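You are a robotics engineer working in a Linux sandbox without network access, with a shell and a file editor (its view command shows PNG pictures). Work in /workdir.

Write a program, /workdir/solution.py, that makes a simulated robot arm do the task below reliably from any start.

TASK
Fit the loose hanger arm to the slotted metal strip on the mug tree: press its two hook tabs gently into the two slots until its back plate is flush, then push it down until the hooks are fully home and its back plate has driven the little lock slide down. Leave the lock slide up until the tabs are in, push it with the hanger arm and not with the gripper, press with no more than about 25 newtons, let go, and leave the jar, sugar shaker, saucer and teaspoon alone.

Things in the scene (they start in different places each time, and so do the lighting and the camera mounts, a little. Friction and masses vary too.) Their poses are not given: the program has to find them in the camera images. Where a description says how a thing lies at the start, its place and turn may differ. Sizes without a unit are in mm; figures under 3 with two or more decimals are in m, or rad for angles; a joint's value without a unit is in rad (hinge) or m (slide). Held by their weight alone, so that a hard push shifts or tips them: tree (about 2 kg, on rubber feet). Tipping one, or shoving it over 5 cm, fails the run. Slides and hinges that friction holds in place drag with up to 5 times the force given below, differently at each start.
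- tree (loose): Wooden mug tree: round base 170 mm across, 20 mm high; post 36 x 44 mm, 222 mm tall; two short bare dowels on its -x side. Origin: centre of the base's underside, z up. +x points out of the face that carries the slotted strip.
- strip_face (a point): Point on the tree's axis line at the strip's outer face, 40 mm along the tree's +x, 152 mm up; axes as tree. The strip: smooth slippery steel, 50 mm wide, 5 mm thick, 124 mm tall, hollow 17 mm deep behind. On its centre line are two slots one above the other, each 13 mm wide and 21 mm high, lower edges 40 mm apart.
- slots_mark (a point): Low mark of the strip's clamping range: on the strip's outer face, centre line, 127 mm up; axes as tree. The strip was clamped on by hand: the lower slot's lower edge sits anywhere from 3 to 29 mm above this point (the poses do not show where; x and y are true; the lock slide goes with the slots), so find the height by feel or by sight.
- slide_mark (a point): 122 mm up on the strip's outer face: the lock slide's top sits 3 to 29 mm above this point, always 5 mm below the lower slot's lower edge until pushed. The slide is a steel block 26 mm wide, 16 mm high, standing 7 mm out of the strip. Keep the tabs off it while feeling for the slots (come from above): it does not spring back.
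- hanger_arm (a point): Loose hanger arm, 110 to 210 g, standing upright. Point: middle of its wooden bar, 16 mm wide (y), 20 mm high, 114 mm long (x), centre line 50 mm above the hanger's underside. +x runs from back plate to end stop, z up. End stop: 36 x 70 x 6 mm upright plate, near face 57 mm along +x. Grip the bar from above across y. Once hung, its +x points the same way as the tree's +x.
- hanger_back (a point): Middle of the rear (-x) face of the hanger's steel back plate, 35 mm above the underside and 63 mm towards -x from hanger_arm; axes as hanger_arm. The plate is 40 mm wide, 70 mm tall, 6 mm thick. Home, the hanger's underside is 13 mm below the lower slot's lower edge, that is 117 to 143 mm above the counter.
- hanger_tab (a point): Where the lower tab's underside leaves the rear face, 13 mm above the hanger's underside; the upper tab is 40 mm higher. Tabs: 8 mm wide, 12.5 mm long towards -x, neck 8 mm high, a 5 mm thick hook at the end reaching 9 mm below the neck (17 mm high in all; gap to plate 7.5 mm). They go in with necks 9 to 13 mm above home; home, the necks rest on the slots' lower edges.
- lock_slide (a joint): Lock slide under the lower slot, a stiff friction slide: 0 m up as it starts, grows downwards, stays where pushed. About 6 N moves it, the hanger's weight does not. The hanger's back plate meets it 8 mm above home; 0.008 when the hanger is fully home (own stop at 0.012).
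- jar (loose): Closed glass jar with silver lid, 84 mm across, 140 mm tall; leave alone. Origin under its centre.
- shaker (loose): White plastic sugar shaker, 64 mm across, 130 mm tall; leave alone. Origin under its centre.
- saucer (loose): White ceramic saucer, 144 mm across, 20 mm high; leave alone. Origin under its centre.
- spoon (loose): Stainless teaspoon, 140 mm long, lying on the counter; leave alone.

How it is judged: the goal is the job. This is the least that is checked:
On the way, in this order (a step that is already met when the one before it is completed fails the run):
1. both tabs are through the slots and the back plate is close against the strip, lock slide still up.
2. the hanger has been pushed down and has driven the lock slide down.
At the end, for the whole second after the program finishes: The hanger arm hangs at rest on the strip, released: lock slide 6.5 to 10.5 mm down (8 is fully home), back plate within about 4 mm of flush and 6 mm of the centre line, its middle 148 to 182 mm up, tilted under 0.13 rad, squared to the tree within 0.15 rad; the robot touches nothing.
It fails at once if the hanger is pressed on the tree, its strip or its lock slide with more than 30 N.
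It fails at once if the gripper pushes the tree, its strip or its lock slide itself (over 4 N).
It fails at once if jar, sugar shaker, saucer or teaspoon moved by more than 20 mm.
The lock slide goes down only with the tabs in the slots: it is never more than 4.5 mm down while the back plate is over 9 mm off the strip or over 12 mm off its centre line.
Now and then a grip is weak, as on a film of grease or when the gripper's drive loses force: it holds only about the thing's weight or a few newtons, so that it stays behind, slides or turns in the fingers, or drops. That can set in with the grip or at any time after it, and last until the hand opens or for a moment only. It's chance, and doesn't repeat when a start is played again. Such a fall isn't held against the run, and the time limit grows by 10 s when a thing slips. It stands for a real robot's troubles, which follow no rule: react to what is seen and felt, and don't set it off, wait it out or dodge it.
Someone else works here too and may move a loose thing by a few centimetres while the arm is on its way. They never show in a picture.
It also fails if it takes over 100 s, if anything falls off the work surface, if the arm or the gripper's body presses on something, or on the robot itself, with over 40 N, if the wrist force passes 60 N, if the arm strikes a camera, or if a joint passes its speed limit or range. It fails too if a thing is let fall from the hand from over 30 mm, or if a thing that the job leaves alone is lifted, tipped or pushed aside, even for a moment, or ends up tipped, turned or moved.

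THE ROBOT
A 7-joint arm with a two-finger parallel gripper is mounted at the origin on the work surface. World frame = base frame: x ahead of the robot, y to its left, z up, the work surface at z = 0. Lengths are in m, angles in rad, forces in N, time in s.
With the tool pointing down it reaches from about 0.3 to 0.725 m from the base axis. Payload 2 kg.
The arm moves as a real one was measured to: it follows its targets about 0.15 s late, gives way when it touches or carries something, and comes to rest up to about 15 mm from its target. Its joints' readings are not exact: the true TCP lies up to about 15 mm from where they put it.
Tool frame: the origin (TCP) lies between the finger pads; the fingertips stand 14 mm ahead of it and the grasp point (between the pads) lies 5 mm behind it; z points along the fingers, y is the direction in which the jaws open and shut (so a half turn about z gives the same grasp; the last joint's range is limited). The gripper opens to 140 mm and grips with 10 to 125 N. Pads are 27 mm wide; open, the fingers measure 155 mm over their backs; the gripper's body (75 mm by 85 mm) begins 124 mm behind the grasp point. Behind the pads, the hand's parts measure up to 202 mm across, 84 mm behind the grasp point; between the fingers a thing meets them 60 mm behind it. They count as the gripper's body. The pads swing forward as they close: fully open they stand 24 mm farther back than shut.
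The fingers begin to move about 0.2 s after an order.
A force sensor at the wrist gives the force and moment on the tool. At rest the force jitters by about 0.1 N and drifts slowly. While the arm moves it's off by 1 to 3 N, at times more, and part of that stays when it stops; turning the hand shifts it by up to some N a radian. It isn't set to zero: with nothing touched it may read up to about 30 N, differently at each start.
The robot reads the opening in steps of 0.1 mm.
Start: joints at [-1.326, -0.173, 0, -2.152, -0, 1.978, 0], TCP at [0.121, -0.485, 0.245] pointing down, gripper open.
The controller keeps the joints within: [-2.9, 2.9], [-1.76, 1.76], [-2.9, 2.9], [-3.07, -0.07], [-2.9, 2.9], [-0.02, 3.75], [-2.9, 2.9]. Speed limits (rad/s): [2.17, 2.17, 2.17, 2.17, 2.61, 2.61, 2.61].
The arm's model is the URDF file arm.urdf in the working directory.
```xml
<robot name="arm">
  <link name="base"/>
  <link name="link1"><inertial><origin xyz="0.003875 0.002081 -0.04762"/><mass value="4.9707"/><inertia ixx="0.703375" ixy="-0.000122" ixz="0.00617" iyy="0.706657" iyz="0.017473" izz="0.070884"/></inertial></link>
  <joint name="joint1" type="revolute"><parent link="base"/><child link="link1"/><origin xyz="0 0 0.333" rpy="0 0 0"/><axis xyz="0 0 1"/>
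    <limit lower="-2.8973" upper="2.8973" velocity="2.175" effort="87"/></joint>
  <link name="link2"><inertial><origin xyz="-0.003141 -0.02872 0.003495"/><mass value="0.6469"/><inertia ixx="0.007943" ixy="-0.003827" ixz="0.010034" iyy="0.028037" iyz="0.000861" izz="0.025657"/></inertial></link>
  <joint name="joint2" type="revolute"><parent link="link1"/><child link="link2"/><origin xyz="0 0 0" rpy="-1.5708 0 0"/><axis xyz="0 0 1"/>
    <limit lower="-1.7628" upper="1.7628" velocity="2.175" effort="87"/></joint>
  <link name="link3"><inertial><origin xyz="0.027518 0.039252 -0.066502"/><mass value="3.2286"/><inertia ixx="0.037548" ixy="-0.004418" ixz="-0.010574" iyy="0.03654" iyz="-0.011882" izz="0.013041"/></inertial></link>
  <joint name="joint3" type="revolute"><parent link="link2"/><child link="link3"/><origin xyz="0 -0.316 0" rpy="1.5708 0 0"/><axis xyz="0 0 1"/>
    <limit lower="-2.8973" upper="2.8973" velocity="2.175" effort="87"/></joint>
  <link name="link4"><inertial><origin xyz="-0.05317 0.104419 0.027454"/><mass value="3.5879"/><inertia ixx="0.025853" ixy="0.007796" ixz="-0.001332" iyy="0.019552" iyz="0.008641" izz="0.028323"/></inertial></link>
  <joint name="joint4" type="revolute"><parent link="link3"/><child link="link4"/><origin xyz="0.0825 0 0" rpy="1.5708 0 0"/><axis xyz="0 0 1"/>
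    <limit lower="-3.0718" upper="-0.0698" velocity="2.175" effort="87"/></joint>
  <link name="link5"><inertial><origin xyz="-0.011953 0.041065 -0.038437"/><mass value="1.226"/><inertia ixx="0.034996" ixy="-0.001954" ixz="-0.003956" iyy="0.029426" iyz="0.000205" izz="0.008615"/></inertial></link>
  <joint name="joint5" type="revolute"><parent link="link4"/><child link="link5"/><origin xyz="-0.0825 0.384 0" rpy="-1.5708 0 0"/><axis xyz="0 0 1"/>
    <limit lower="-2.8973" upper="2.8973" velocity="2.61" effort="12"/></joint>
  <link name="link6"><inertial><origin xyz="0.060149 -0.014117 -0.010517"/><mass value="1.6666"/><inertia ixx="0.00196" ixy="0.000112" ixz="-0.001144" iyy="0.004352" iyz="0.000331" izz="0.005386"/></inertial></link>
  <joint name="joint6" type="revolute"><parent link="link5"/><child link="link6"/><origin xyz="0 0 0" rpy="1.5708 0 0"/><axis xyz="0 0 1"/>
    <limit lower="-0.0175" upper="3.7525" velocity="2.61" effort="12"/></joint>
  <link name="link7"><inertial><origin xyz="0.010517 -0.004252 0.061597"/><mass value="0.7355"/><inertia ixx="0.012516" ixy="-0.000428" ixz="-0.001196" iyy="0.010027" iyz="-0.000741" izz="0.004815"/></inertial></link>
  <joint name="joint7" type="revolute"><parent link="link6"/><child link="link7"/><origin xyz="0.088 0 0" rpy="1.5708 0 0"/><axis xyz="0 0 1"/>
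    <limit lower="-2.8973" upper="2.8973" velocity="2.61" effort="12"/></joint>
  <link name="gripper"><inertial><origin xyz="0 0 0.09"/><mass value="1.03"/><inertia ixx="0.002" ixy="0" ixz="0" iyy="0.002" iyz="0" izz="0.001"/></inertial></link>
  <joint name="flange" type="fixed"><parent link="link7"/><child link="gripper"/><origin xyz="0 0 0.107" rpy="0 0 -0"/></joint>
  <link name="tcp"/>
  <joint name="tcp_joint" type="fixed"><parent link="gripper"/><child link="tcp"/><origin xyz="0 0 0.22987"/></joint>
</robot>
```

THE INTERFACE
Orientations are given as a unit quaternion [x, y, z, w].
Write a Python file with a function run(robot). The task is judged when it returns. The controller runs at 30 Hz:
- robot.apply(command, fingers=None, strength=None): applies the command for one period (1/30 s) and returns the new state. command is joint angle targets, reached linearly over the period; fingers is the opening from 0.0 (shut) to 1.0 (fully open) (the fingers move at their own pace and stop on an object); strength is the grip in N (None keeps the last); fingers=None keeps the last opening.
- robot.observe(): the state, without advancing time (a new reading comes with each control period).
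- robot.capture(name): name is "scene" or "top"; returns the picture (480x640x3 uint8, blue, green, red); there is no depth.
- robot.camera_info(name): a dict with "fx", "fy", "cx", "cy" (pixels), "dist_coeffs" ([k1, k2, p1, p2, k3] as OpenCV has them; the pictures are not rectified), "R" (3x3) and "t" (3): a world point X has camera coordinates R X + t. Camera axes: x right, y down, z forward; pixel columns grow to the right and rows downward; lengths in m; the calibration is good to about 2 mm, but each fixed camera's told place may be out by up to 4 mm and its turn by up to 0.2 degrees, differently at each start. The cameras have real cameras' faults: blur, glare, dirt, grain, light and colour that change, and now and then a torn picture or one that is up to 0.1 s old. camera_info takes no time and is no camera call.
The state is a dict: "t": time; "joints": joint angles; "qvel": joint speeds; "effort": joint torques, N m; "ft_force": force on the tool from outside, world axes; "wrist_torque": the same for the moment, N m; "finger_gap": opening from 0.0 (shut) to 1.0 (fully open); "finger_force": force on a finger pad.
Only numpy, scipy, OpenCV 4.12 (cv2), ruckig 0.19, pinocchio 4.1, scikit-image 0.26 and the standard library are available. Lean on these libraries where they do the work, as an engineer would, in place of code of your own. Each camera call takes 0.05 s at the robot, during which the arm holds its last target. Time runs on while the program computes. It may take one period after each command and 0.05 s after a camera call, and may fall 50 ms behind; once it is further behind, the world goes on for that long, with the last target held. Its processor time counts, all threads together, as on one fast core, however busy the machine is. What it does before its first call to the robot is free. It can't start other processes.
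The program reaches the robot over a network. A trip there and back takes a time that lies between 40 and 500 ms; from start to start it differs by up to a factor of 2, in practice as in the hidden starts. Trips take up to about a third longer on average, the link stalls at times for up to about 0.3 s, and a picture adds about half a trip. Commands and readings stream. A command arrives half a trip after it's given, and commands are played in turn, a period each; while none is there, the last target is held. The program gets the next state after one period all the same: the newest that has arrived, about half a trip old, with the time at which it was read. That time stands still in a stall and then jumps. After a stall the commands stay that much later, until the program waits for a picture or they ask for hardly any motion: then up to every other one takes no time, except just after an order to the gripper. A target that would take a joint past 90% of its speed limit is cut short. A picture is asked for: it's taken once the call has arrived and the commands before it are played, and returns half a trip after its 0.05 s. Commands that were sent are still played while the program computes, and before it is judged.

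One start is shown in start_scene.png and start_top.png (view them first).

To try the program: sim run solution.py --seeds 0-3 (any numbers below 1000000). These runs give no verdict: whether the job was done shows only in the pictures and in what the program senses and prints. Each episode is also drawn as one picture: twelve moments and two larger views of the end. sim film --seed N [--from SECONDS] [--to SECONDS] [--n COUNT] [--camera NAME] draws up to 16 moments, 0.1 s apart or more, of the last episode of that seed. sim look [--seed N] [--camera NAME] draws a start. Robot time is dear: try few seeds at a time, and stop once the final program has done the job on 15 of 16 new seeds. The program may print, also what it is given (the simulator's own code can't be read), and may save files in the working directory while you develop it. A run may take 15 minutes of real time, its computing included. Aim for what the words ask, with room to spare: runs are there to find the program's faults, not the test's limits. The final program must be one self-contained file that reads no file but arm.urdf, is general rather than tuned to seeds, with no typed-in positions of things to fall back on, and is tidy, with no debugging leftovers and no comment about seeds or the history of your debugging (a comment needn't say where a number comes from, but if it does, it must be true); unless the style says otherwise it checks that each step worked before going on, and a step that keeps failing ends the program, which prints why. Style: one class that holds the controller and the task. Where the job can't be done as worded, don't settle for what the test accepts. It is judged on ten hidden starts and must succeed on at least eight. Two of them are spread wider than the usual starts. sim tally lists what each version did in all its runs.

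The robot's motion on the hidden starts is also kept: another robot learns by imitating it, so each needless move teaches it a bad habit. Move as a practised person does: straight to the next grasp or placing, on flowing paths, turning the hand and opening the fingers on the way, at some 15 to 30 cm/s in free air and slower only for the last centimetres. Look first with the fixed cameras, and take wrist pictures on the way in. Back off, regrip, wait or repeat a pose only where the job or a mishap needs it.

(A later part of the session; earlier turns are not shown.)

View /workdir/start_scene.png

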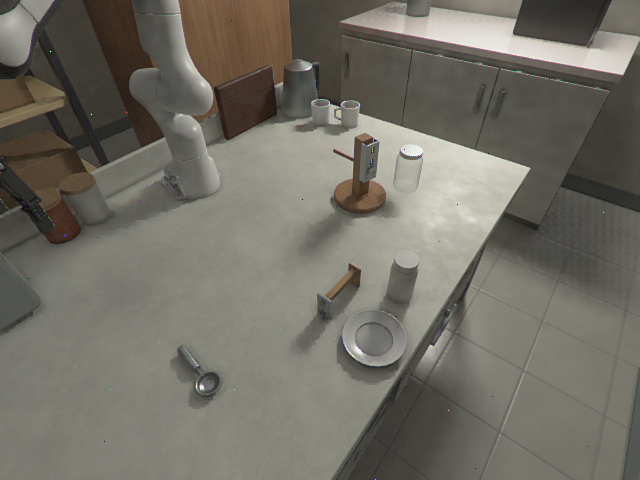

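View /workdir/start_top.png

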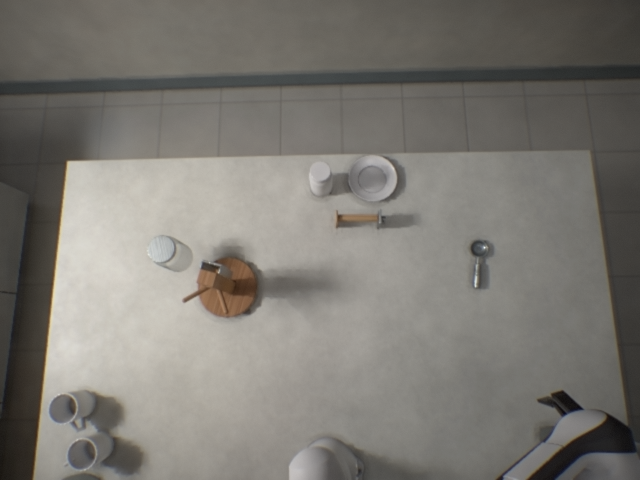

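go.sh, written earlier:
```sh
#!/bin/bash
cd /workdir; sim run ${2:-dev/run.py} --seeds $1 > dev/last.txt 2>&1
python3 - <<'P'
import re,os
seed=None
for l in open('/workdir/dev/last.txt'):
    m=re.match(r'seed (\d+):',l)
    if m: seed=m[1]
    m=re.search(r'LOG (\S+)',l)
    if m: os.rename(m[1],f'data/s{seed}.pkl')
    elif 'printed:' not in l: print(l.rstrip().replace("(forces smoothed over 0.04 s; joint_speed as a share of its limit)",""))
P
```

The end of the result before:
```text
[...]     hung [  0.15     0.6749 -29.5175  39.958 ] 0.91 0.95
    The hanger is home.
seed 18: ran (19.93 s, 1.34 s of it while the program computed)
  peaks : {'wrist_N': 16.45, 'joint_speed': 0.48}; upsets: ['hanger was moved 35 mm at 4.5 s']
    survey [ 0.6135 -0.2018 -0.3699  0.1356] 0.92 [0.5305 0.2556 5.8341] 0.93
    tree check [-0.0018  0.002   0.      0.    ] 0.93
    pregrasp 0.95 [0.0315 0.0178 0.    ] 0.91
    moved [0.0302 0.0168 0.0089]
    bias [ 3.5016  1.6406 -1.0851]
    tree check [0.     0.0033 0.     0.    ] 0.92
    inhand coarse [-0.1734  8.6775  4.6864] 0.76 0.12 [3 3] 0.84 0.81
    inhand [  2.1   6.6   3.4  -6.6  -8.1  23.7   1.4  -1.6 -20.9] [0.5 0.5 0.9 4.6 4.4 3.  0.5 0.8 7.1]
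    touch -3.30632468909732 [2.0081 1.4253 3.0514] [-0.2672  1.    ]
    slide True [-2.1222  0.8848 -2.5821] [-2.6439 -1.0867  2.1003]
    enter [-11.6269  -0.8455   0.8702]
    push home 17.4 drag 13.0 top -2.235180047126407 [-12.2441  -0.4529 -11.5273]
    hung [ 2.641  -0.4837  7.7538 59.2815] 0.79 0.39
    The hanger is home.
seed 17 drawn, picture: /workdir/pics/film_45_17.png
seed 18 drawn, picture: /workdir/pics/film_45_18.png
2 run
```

```bash
cd /workdir; python3 dev/an.py 25; cp pics/p.png pics/p2.png; python3 dev/an.py 24 0 20
```

View /workdir/pics/p2.png

View /workdir/pics/p.png

View /workdir/pics/z.png

```text
lag 7 [[1.1, -0.06, 0.72, 1.26, 0.9, 0.94, 0.36], [-1.09, -3.32, -0.7, -0.21, -0.85, -0.76, -0.37]]
lag 8 [[1.0, 0.05, 0.75, 1.32, 0.94, 0.86, 0.41], [-1.1, -3.38, -0.7, -0.25, -0.9, -0.78, -0.4]]
```

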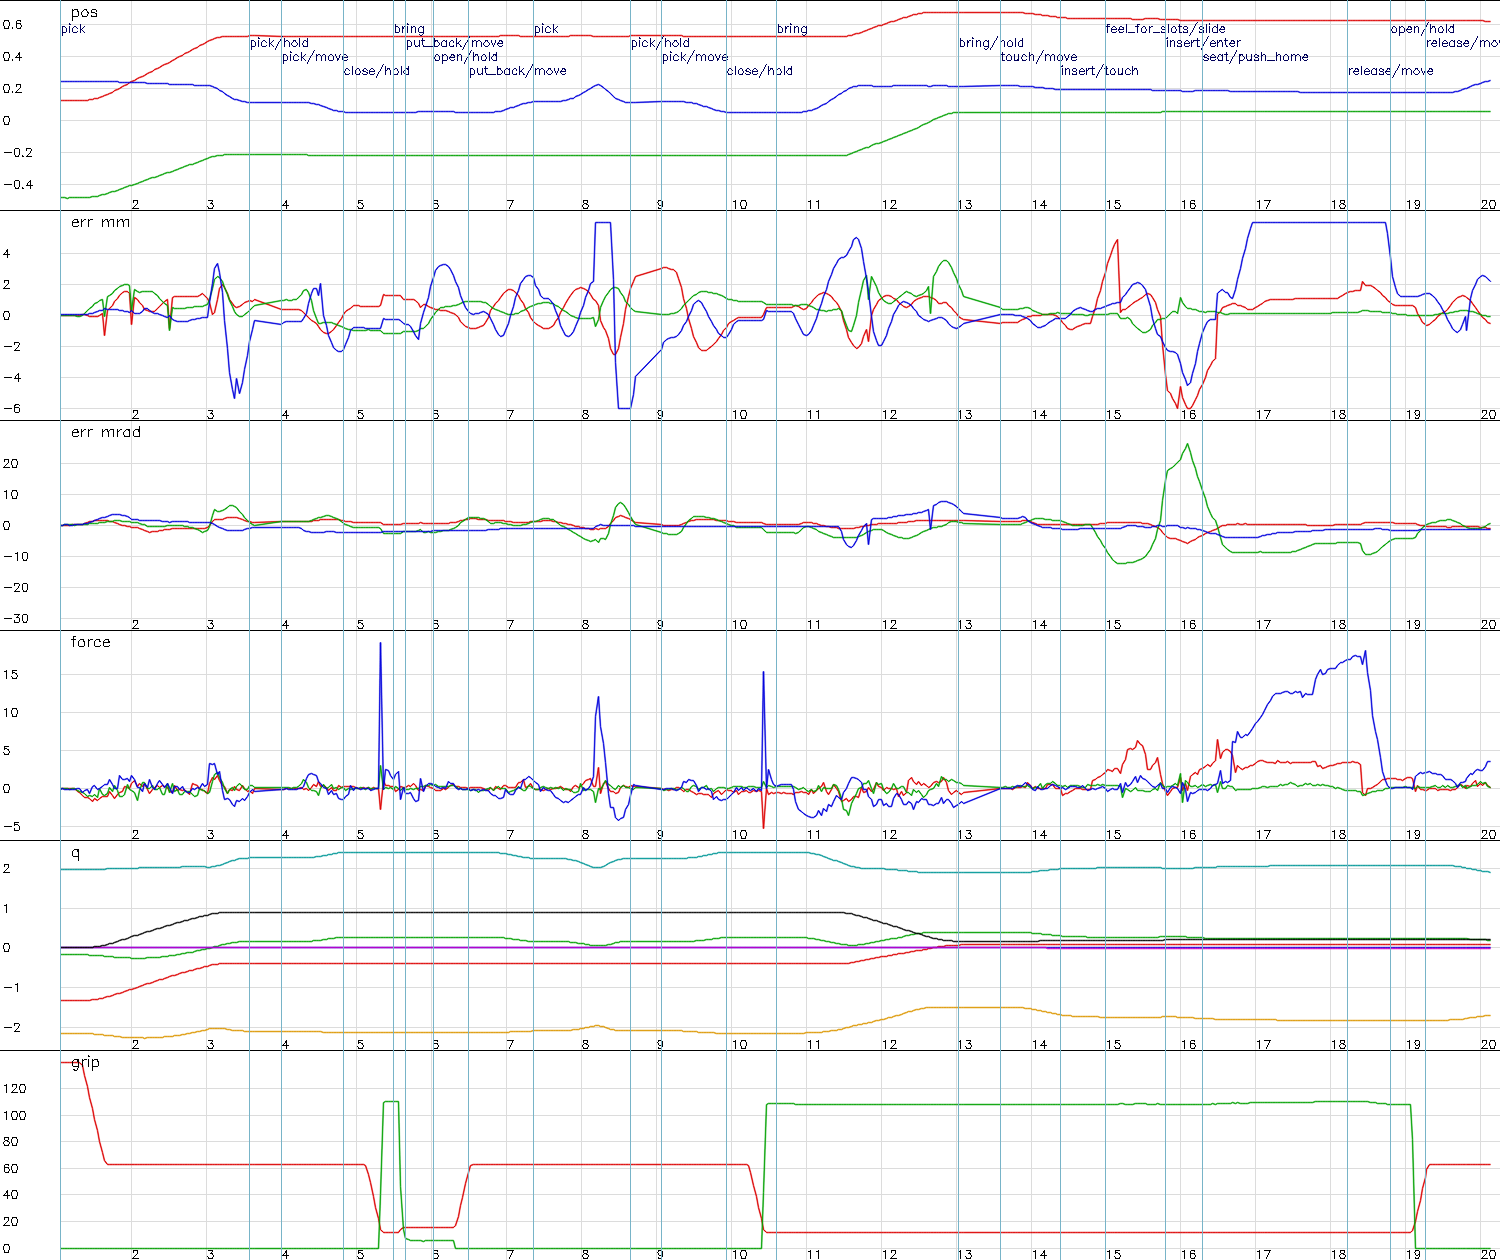

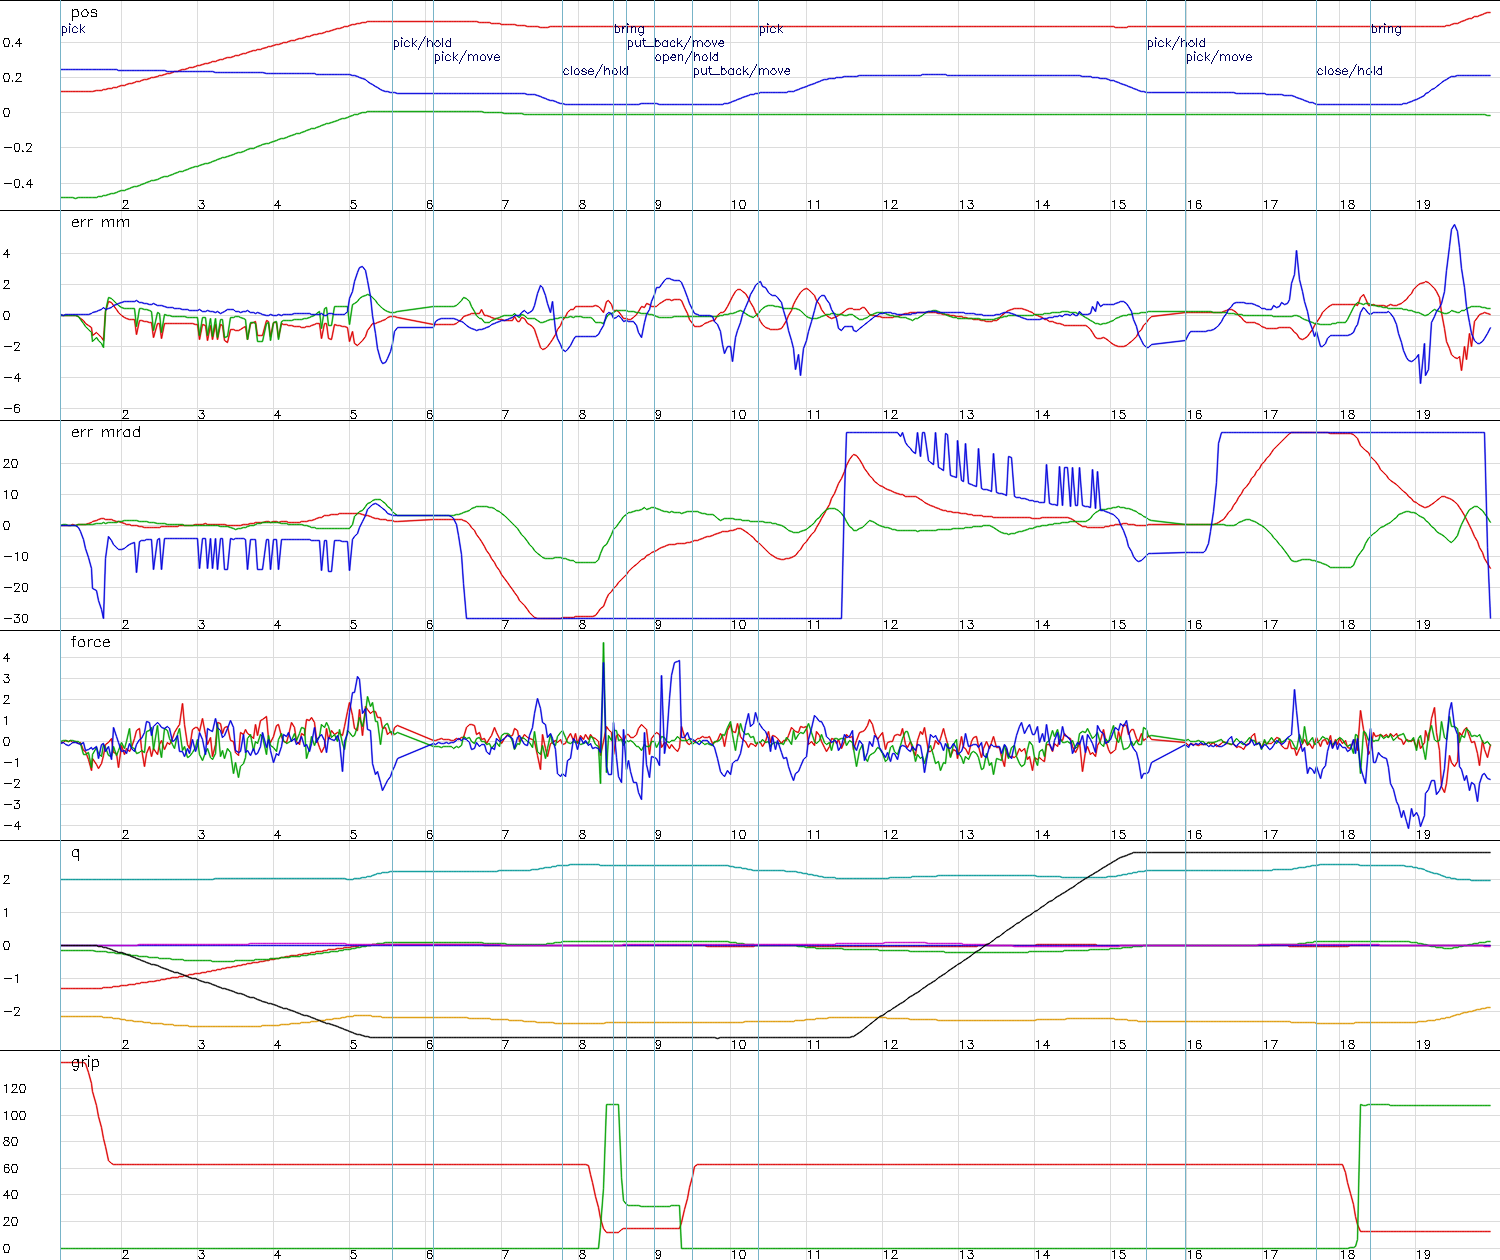

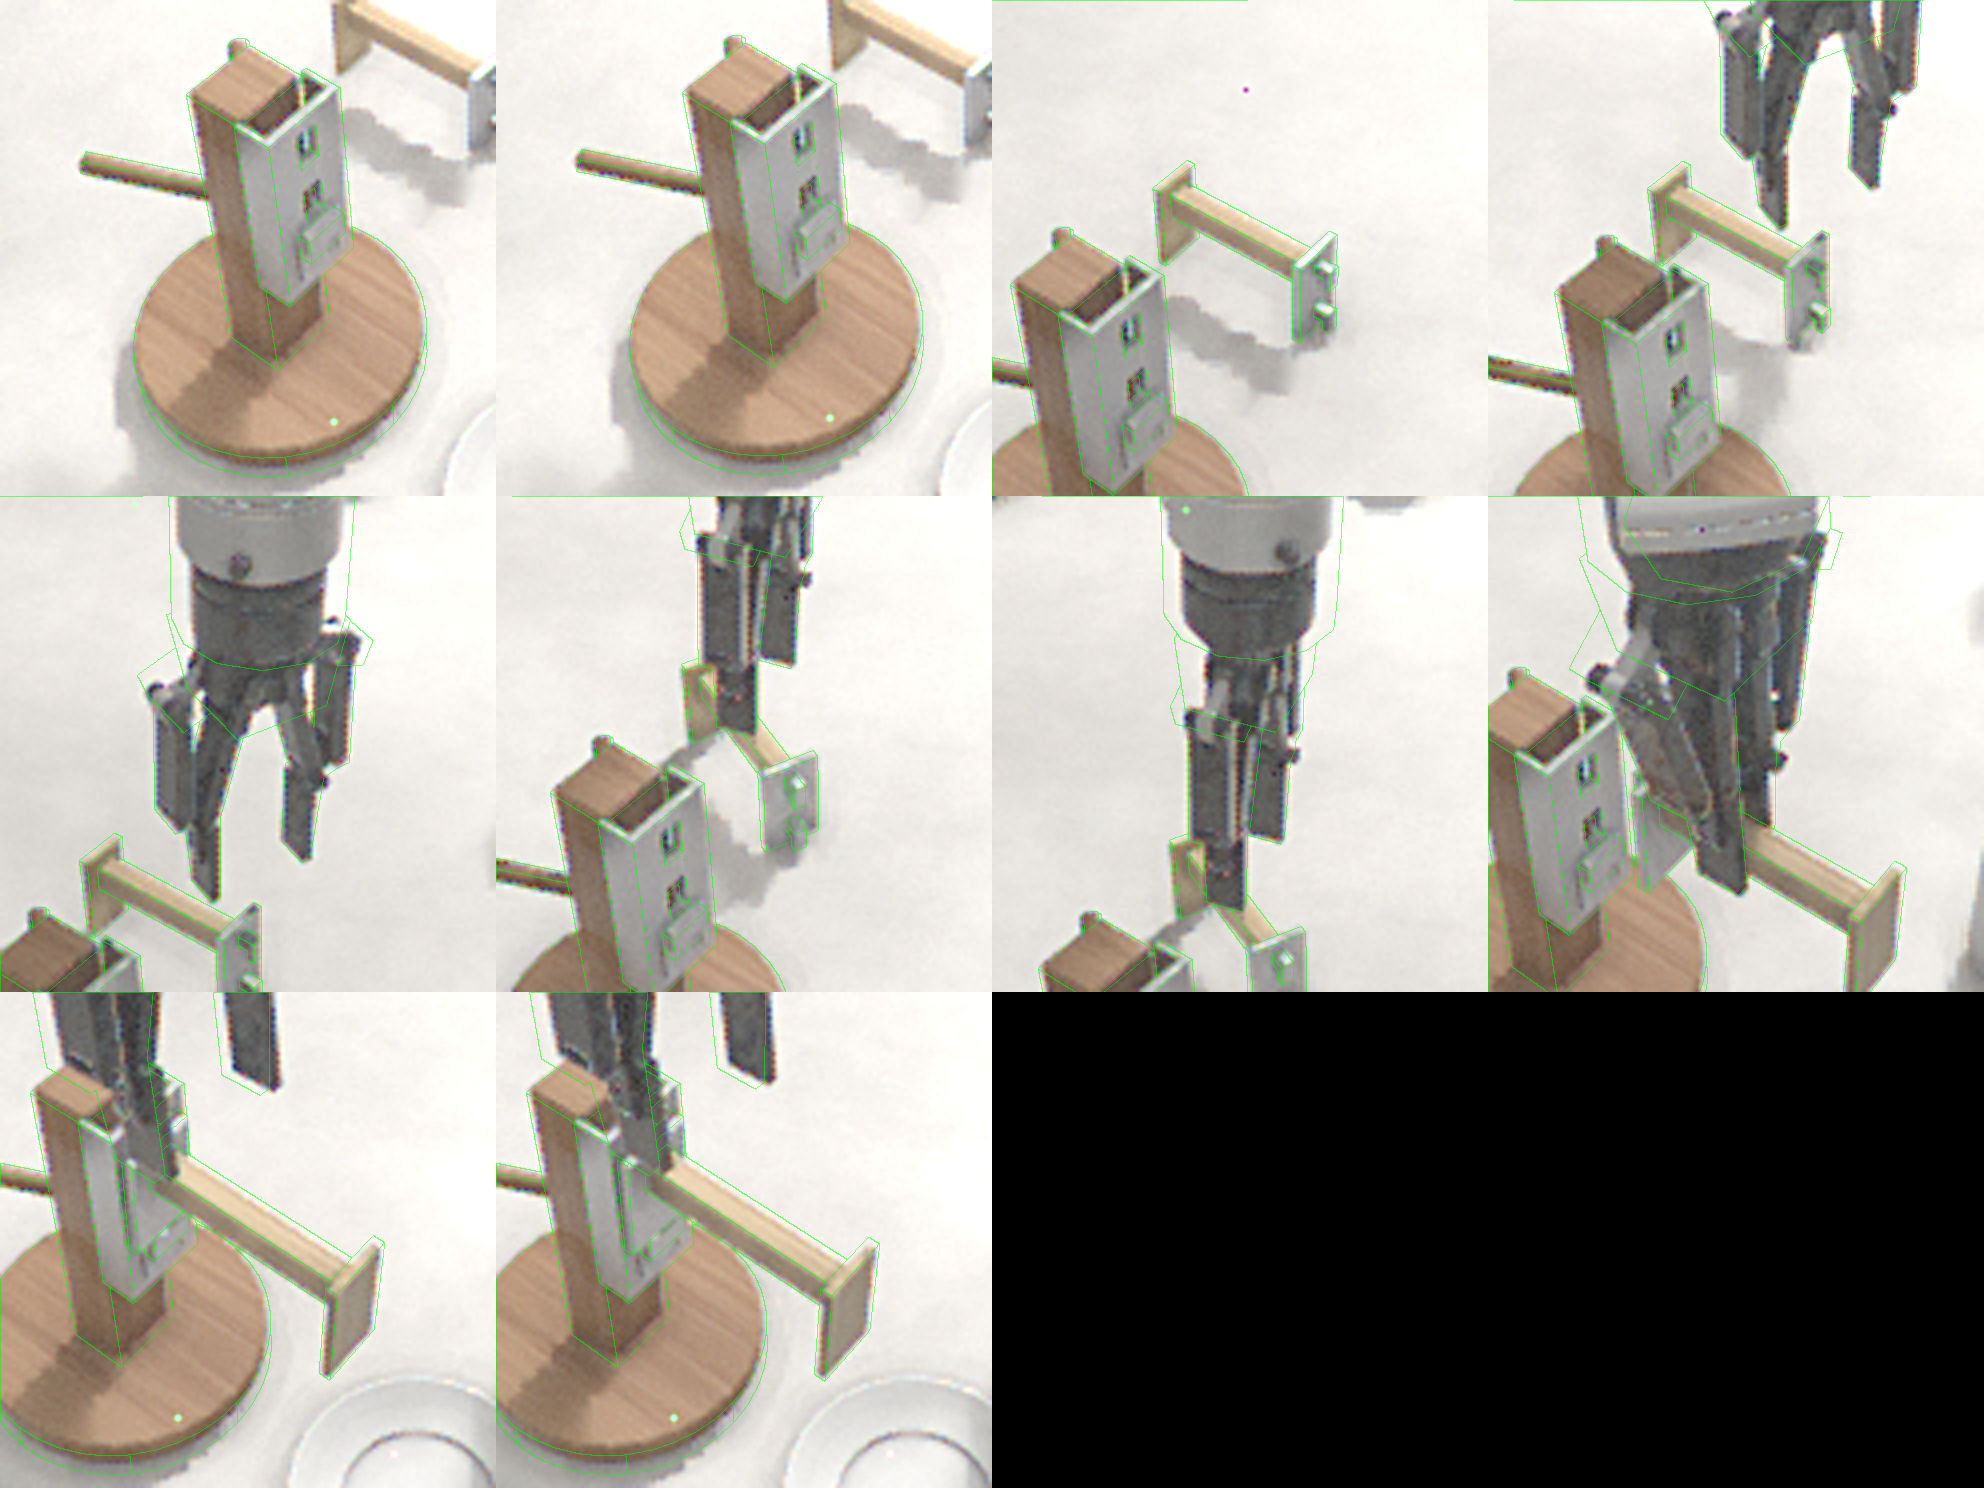

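```bash
cd /workdir; PYTHONPATH=dev python3 - <<'EOF'
from ed import Ed
e=Ed()
e.cut('    def check_before_grasp(','    def check_hung(','''    def check_before_grasp(self):
        """With the open hand over the hanger, see where the hand really is and whether things were moved.

        Returns False if the hanger should be in sight and isn't.
        """
        view, read, finger = self.look(), self.tool(), finger_shape(self.gap())

        def hand(pixels):
            return hand_bodies(view, nudged(read, shift_for(view, read[:3, 3], pixels, BIAS_AXES)), finger)

        def scene(pixels, body):
            return far_to_near(view, body + hand(pixels), tree_bodies(view, self.tree))

        (pixels,), (score,) = match(view, "finger", [hand((0, 0))], 13)
        pixels = pixels * (score > FAIR_MATCH)
        self.check_tree(view, hand(pixels))
        cover = hand(pixels)[1:] + tree_bodies(view, self.tree)
        (hanger,), seen = match_upright([view], standing_bodies, self.hanger, np.linspace(-0.6, 0.6, 9), 24, [cover])
        change = hanger - self.hanger
        print('pregrasp', round(score, 2), change, round(seen, 2))
        if seen < FAIR_MATCH and share_in_sight(view, standing_bodies(view, self.hanger), cover) > 0.5:
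            return False
        if seen > FAIR_MATCH and (np.linalg.norm(change[:2]) > 0.006 or abs(change[2]) > 0.1):
            self.hanger = fit_standing(view, hanger, lambda body: scene(pixels, body))
        pixels, _ = fit(view, lambda p: scene(p, standing_bodies(view, self.hanger)), pixels, [2, 2], [0.5, 0.5],
                        [1, 0, 0], window(view, hand(pixels)[:2], 6))
        self.note_bias(read, hand(pixels)[-1][1])
        print('bias', self.bias * 1e3)
        return True

    def check_in_hand(self):
        """See where the held hanger is. Returns False if it has slipped too far in the fingers.

        Its height is taken from the joints, since it was known on the counter; the picture gives the rest.
        """
        view, read, finger = self.look(), self.tool(), finger_shape(BAR_WIDTH)
        tool = nudged(read, self.bias_at(read))
        in_hand = np.linalg.inv(self.grip)
        axes = (tool @ in_hand)[:3, :3].T

        def poses(p):
            """Tool and hanger from a level shift and turn of both, and a slide (x, z) and pitch in the hand."""
            T = nudged(tool, (*p[:2], 0), p[2:5])
            return nudged(T, -p[5:7] @ axes[::2]), nudged(T, 0, p[7] * axes[1]) @ in_hand

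        def bodies(p):
            T, H = poses(p)
            return hand_bodies(view, T, finger, [(HANGER, H)])

        start = np.zeros(8)
        (pixels,), (score,) = match(view, "finger", [bodies(start)], 9)
        start[:2] = shift_for(view, tool[:3, 3], pixels)[:2] * (score > FAIR_MATCH)
        self.check_tree(view, bodies(start))
        trees = tree_bodies(view, self.tree)
        cover, pitches = bodies(start)[2:] + trees, np.arange(-8, 9) * 0.12
        shifts, scores = match(view, "wood", [bodies(np.r_[start[:7], pitch])[1:2] for pitch in pitches], 9, cover)
        _, (in_place,) = match(view, "wood", [bodies(start)[1:2]], 3, cover)
        best = scores.argmax()
        print('inhand coarse', start[:2] * 1e3, round(score, 2), pitches[best], shifts[best], scores[best].round(2), round(in_place, 2))
        slipped = scores[best] > max(in_place + 0.1, FAIR_MATCH)
        if slipped:
            slide = shift_for(view, tool[:3, 3], shifts[best], axes[::2])
            tool = nudged(tool, slide)
            start[5:] = *axes[::2] @ slide, pitches[best]
        p, covariance = fit(view, lambda p: trees + bodies(p), start,
                            [0.008, 0.008, 0.01, 0.01, 0.02, 0.008, 0.008, 0.1 if slipped else 0.02],
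                            [MM, MM, 0.015, 0.015, 0.015, MM, MM, 0.02], [2, 1, 1, 0, 0],
                            window(view, bodies(start)[:3], 7))
        print('inhand', (p * 1e3).round(1), (np.sqrt(np.diag(covariance)) * 1e3).round(1))
        T, H = poses(p)
        self.note_bias(read, T)
        if np.linalg.norm(p[5:7]) > 0.015 or abs(p[7]) > 0.1:
            self.grip = relative(poses(np.r_[p[:7], np.clip(p[7], -0.3, 0.3)])[1], T)
            return False
        self.held = relative(H, read)
        self.felt_shift = -TOUCH_LATE * AXES[0]
        sight = (H[:3, 3] - view["eye"]) @ strip_pose(self.tree)[:3, :3]
        sight *= (0.006 if slipped else 0.003) / sight[2]
        self.doubt = np.outer(sight, sight) + AXES * (1.2 * MM) ** 2
        return True

''')
e.rep('''    def gap(self):''','''    def note_bias(self, read, seen):
        self.bias = (seen - read)[:3, 3] @ pose(yaw=azimuth(read[:3, 3]))[:3, :3]

    def gap(self):''')
e.rep("FAIR_MATCH = 0.55\n","FAIR_MATCH = 0.55\nBIAS_AXES = np.diag([1, 1, 0.6])  # the joint readings are taken to be truer in height than sideways\n")
e.rep("blurs, roi, prior=None):","blurs, roi):")
e.rep("prior, firmness = p if prior is None else prior, np.asarray(spread, float) ** -2","firmness = np.asarray(spread, float) ** -2")
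e.rep("firmness * (prior - p)","firmness * (start - p)")
e.rep("[-0.024, 0, -0.003]","[-0.024, 0, -0.006]")
e.rep("> 0.4 * GRIP_FORCE","> 0.7 * GRIP_FORCE")
e.rep("self.doubt[1, 2] / (self.doubt[2, 2] + MM ** 2)","self.doubt[1, 2] / self.doubt[2, 2]")
e.rep('''        wrist = self.wrist_angle(T)
''','''        wrist = self.wrist_angle(T)
        if abs(wrist) > WRIST_RANGE and abs(wrist - self.q[6]) > 5:
            wrist -= np.sign(wrist) * 2 * np.pi
''')
e.cut('    def close(self):','    def outline(','''    def close(self):
        """Close the fingers. Returns whether they hold the bar."""
        self.hold(1., lambda: self.state["finger_force"] > 20 or self.gap() < 0.004, fingers=0., free=AXES)
        self.hold(0.1, free=AXES)
        return self.holding()

    def pick(self):
        grip = self.choose_grip()
        above = self.grasp_pose(grip, 0.065)
        way = difference(above, self.target)
        if np.linalg.norm(way[:2]) > 0.05 or np.linalg.norm(way[3:]) > 0.7:
            self.follow(self.route(above, HAND_POINTS), fingers=OPENING)
        elif np.linalg.norm(way[:3]) > 0.01:
            self.move(above, speed=0.2)
        self.hold(0.1)
        if not (self.check_before_grasp() or self.check_before_grasp()):
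            print("The hanger isn't where it was.")
            self.stand_back()
            self.survey()
            return False
        self.tare()
        if not self.move(self.grasp_pose(grip, 0.06), self.grasp_pose(grip), radius=0.015, speed=0.15,
                         stop=lambda: self.force()[2] > 7):
            print("The fingers met something on the way down.")
        elif self.close():
            read = self.tool()
            miss = carry(np.linalg.inv(standing(self.hanger)), read[:3, 3] + self.bias_at(read)) - GRIP_POINT
            self.grip = nudged(grip, miss * [1, 0, 1])
            return True
        else:
            print("The fingers didn't get hold of the bar.")
        self.open()
        self.move(self.grasp_pose(grip, 0.065), speed=0.2)
        return False

''')
e.cut('    def bring(self):','        self.hold(0.1)\n        if not self.check_in_hand','''    def bring(self):
        """Carry the hanger to just in front of the slots and look at it there."""
        grasp, goal = self.target, self.hover() @ self.grip
        path = self.route(nudged(goal, -self.bias_at(goal)), self.outline())
        for attempt in range(TRIES):
            self.weight = HANGER_WEIGHT
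            if self.follow(path, stop=lambda: not self.firm() or np.linalg.norm(self.force()) > BUMP_FORCE):
                break
            if self.target[2, 3] > grasp[2, 3] + 0.02 or attempt == TRIES - 1:
                print("The hanger met something." if self.firm() else "The grip has gone weak on the way.")
                return False
            print("The grip is weak; gripping again.")
            self.move(grasp, speed=0.1, free=AXES)
            self.open()
            if not self.close():
                return False
''')
e.rep("    def grasp_pose(self","    def grasp_pose(self")
e.save()
EOF
cat > dev/inject.py <<'EOF'
"""Dev only: fakes a weak grip by lowering the commanded strength at a chosen phase."""
import sys; sys.path.insert(0,'/workdir/dev')
import run as R, numpy as np, json
S=R.S
PHASE,TICK,MODE=json.load(open('/workdir/dev/inject.json'))
class Weak:
    def __init__(s,r): s.r=r; s.n=0; s.on=False; s.done=False
    def __getattr__(s,k): return getattr(s.r,k)
    def apply(s,c,f=None,st=None):
        fr=sys._getframe(1); names=[]
        while fr: names.append(fr.f_code.co_name); fr=fr.f_back
        s.n+=PHASE in names
        if s.n>=TICK and not s.done: s.on=s.done=True; print('INJECT',s.r.observe()['t']); s.k=0
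        if f is not None and f>0: s.on=False
        if s.on and MODE=='drop': s.k+=1; return s.r.apply(c,.16 if s.k<12 else 0.,st)
        return s.r.apply(c,f,10. if s.on else st)
def run(robot): R.run(Weak(robot))
EOF
dev/go.sh 24-24; echo '["bring",45,"weak"]' > dev/inject.json; dev/go.sh 5-5 dev/inject.py;  echo '["push_home",3,"weak"]' > dev/inject.json; dev/go.sh 17-17 dev/inject.py;  echo '["bring",45,"drop"]' > dev/inject.json; dev/go.sh 13-13 dev/inject.py
```

```text
seed 24: ran (22.08 s, 1.13 s of it while the program computed)
  peaks : {'wrist_N': 14.29, 'joint_speed': 0.5}; upsets: ['hanger was moved 35 mm at 4.3 s']
    survey [ 0.5668 -0.2032 -0.0032  0.1538] 0.94 [0.4974 0.0089 3.1416] 0.95
    tree check [-0.0019  0.0021  0.      0.    ] 0.91
    pregrasp 0.94 [-0.0304 -0.0137  0.    ] 0.92
    bias [1.7013 3.0034 0.5372]
    The grip is weak; gripping again.
    tree check [-0.0019  0.0021  0.      0.    ] 0.92
    inhand coarse [-0.0281  5.95  ] 0.82 0.0 [-3 -2] 0.88 0.88
    inhand [-4.6  6.2  9.  -9.6 10.6 -6.   1.8 19.1] [0.2 0.2 4.4 5.4 3.9 0.4 0.6 6.4]
    touch -1.0760668955508286 [1.8898 2.2895 3.2311] [-0.5603  1.    ]
    slide True [-0.6601  0.5262 -0.8096] [-2.1272 -1.2933  0.6725]
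    enter [-12.5215  -1.2368  -0.1259]
    push home 15.8 drag 11.5 top -1.5861059778371835 [-12.2283  -1.0736 -10.9407]
    hung [-0.0839  1.415   8.7572 43.8095] 0.89 0.86
    The hanger is home.
seed 24 drawn, picture: /workdir/pics/film_46_24.png
1 run
seed 5: ran (24.45 s, 1.24 s of it while the program computed)
  peaks : {'wrist_N': 13.57, 'joint_speed': 0.36}
    survey [ 0.5475 -0.2094 -0.1938  0.1567] 0.9 [0.4451 0.2499 3.4907] 0.88
    tree check [-0.0019  0.0021  0.      0.    ] 0.9
    pregrasp 0.92 [0.0025 0.0019 0.    ] 0.83
    bias [-1.1086  1.3405  0.7253]
    The grip is weak; gripping again.
    INJECT 9.9167
    The grip is weak; gripping again.
    tree check [-0.0019  0.0021  0.      0.    ] 0.88
    inhand coarse [3.0265 8.0402] 0.77 0.0 [-2 -2] 0.88 0.88
    inhand [ -2.5   7.8  10.3 -13.3  31.6  -9.3  -1.7  31.4] [0.4 0.3 3.8 4.5 4.8 0.6 0.9 7.6]
    touch 1.528283040713757 [2.1291 1.8605 3.2311] [-0.4086  1.    ]
    slide True [ 1.0213 -0.5634  1.1888] [-2.6791 -0.8808  2.0659]
    enter [-12.6207  -0.7404   1.1427]
    push home 13.1 drag 9.0 top -1.8619231229117585 [-12.0205  -0.7294 -10.8093]
    hung [ 0.905   0.8901 13.0618 49.322 ] 0.93 0.6
    The hanger is home.
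seed 5 drawn, picture: /workdir/pics/film_47_5.png
1 run
seed 17: ran (25.02 s, 2.78 s of it while the program computed)
  peaks : {'wrist_N': 5.65, 'joint_speed': 0.56}
    survey [ 0.6234  0.1283 -0.0863  0.1277] 0.88 [ 0.518  -0.127   5.6851] 0.94
    tree check [0. 0. 0. 0.] 0.82
    pregrasp 0.91 [-0.0022  0.0025  0.    ] 0.93
    bias [ 3.5297  4.0824 -0.3461]
    tree check [0. 0. 0. 0.] 0.82
    inhand coarse [-5.1226  5.2917] 0.87 0.0 [2 2] 0.87 0.87
    inhand [  0.5   1.2  -4.7 -10.6  28.1   2.7   1.1  11.1] [0.2 0.4 6.3 4.9 5.6 0.4 0.6 6.8]
    touch 2.708069531315138 [1.8138 3.7739 3.2311] [-1.0282  1.    ]
    slide True [ 1.6082 -2.3789  1.9946] [-2.1032 -4.342   3.852 ]
    enter [-12.063   -3.1747   2.3514]
    INJECT 11.7333
    push slipped 0.3 drag 24.5 top 2.6446031930331024 [-12.5446  -3.0403   2.6446]
    hung [ 1.2549  5.359  17.4756 55.7261] 0.02 0.95
    The hanger isn't on the strip.
    tree check [0. 0. 0. 0.] 0.82
    pregrasp 0.93 [0.0113 0.0703 0.6   ] 0.2
    tree check [0. 0. 0. 0.] 0.82
    pregrasp 0.93 [ 0.0241  0.0633 -0.6   ] 0.18
    The hanger isn't where it was.
    survey [ 0.6235  0.128  -0.0876  0.1281] 0.88 [ 0.8986  0.108  -0.1   ] 0.3
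    survey [ 0.6235  0.128  -0.0875  0.1281] 0.88 [ 0.9033  0.0964 -0.1   ] 0.3
    survey [ 0.6235  0.128  -0.0879  0.1282] 0.88 [ 0.9021  0.0993 -0.1   ] 0.3
    Traceback (most recent call last):
      File "/workdir/dev/run.py", line 22, in run
        try: task.run()
             ~~~~~~~~^^
      File "/workdir/solution.py", line 1167, in run
        if not self.pick():
               ~~~~~~~~~^^
      File "/workdir/solution.py", line 943, in pick
        self.survey()
        ~~~~~~~~~~~^^
      File "/workdir/solution.py", line 777, in survey
        raise RuntimeError("the cameras don't show the tree and the hanger standing on the counter")
    RuntimeError: the cameras don't show the tree and the hanger standing on the counter
seed 17 drawn, picture: /workdir/pics/film_48_17.png
1 run
seed 13: ran (34.1 s, 2.1 s of it while the program computed)
  peaks : {'wrist_N': 17.03, 'joint_speed': 0.47}; upsets: ['hanger was moved 32 mm at 3.8 s']
    survey [ 0.4765 -0.2336 -0.2161  0.1575] 0.92 [ 0.5773  0.2    -0.1   ] 0.94
    tree check [-0.0022  0.0021  0.      0.    ] 0.93
    pregrasp 0.91 [-0.0184 -0.0256  0.    ] 0.93
    bias [-1.2123  2.4698  1.2316]
    INJECT 8.5083
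    The grip has gone weak on the way.
    tree check [-0.0022  0.0021  0.      0.    ] 0.93
    pregrasp 0.93 [-0.0333 -0.0761  0.6   ] 0.24
    tree check [-0.0022  0.0021  0.      0.    ] 0.93
    pregrasp 0.93 [-0.0357 -0.0724  0.6   ] 0.25
    The hanger isn't where it was.
    survey [ 0.4765 -0.2335 -0.2159  0.1573] 0.92 [ 0.6685 -0.0585  6.0341] 0.93
    tree check [0. 0. 0. 0.] 0.92
    pregrasp 0.91 [0. 0. 0.] 0.94
    bias [-0.5447  5.9157  1.5698]
    tree check [-0.0022  0.0021  0.      0.    ] 0.93
    inhand coarse [-1.985   4.6506] 0.82 0.12 [ 2 -1] 0.85 0.83
    inhand [ 2.   3.1  5.2 -8.7  4.1  2.6 -0.7 13.3] [0.2 0.2 4.1 5.4 3.1 0.6 0.8 7.7]
    touch -2.434937841855875 [2.5117 1.5788 3.2311] [-0.2948  1.    ]
    slide True [-1.7948  0.644  -1.8833] [-2.3655 -1.1264 -1.3742]
    enter [-12.9726  -1.3437  -1.5741]
    push home 17.1 drag 12.9 top -3.137179466231082 [-12.4776  -1.303  -11.9861]
    hung [-0.0259  1.5475  3.9045 57.666 ] 0.25 0.1
    The hanger is home.
seed 13 drawn, picture: /workdir/pics/film_49_13.png
1 run
```

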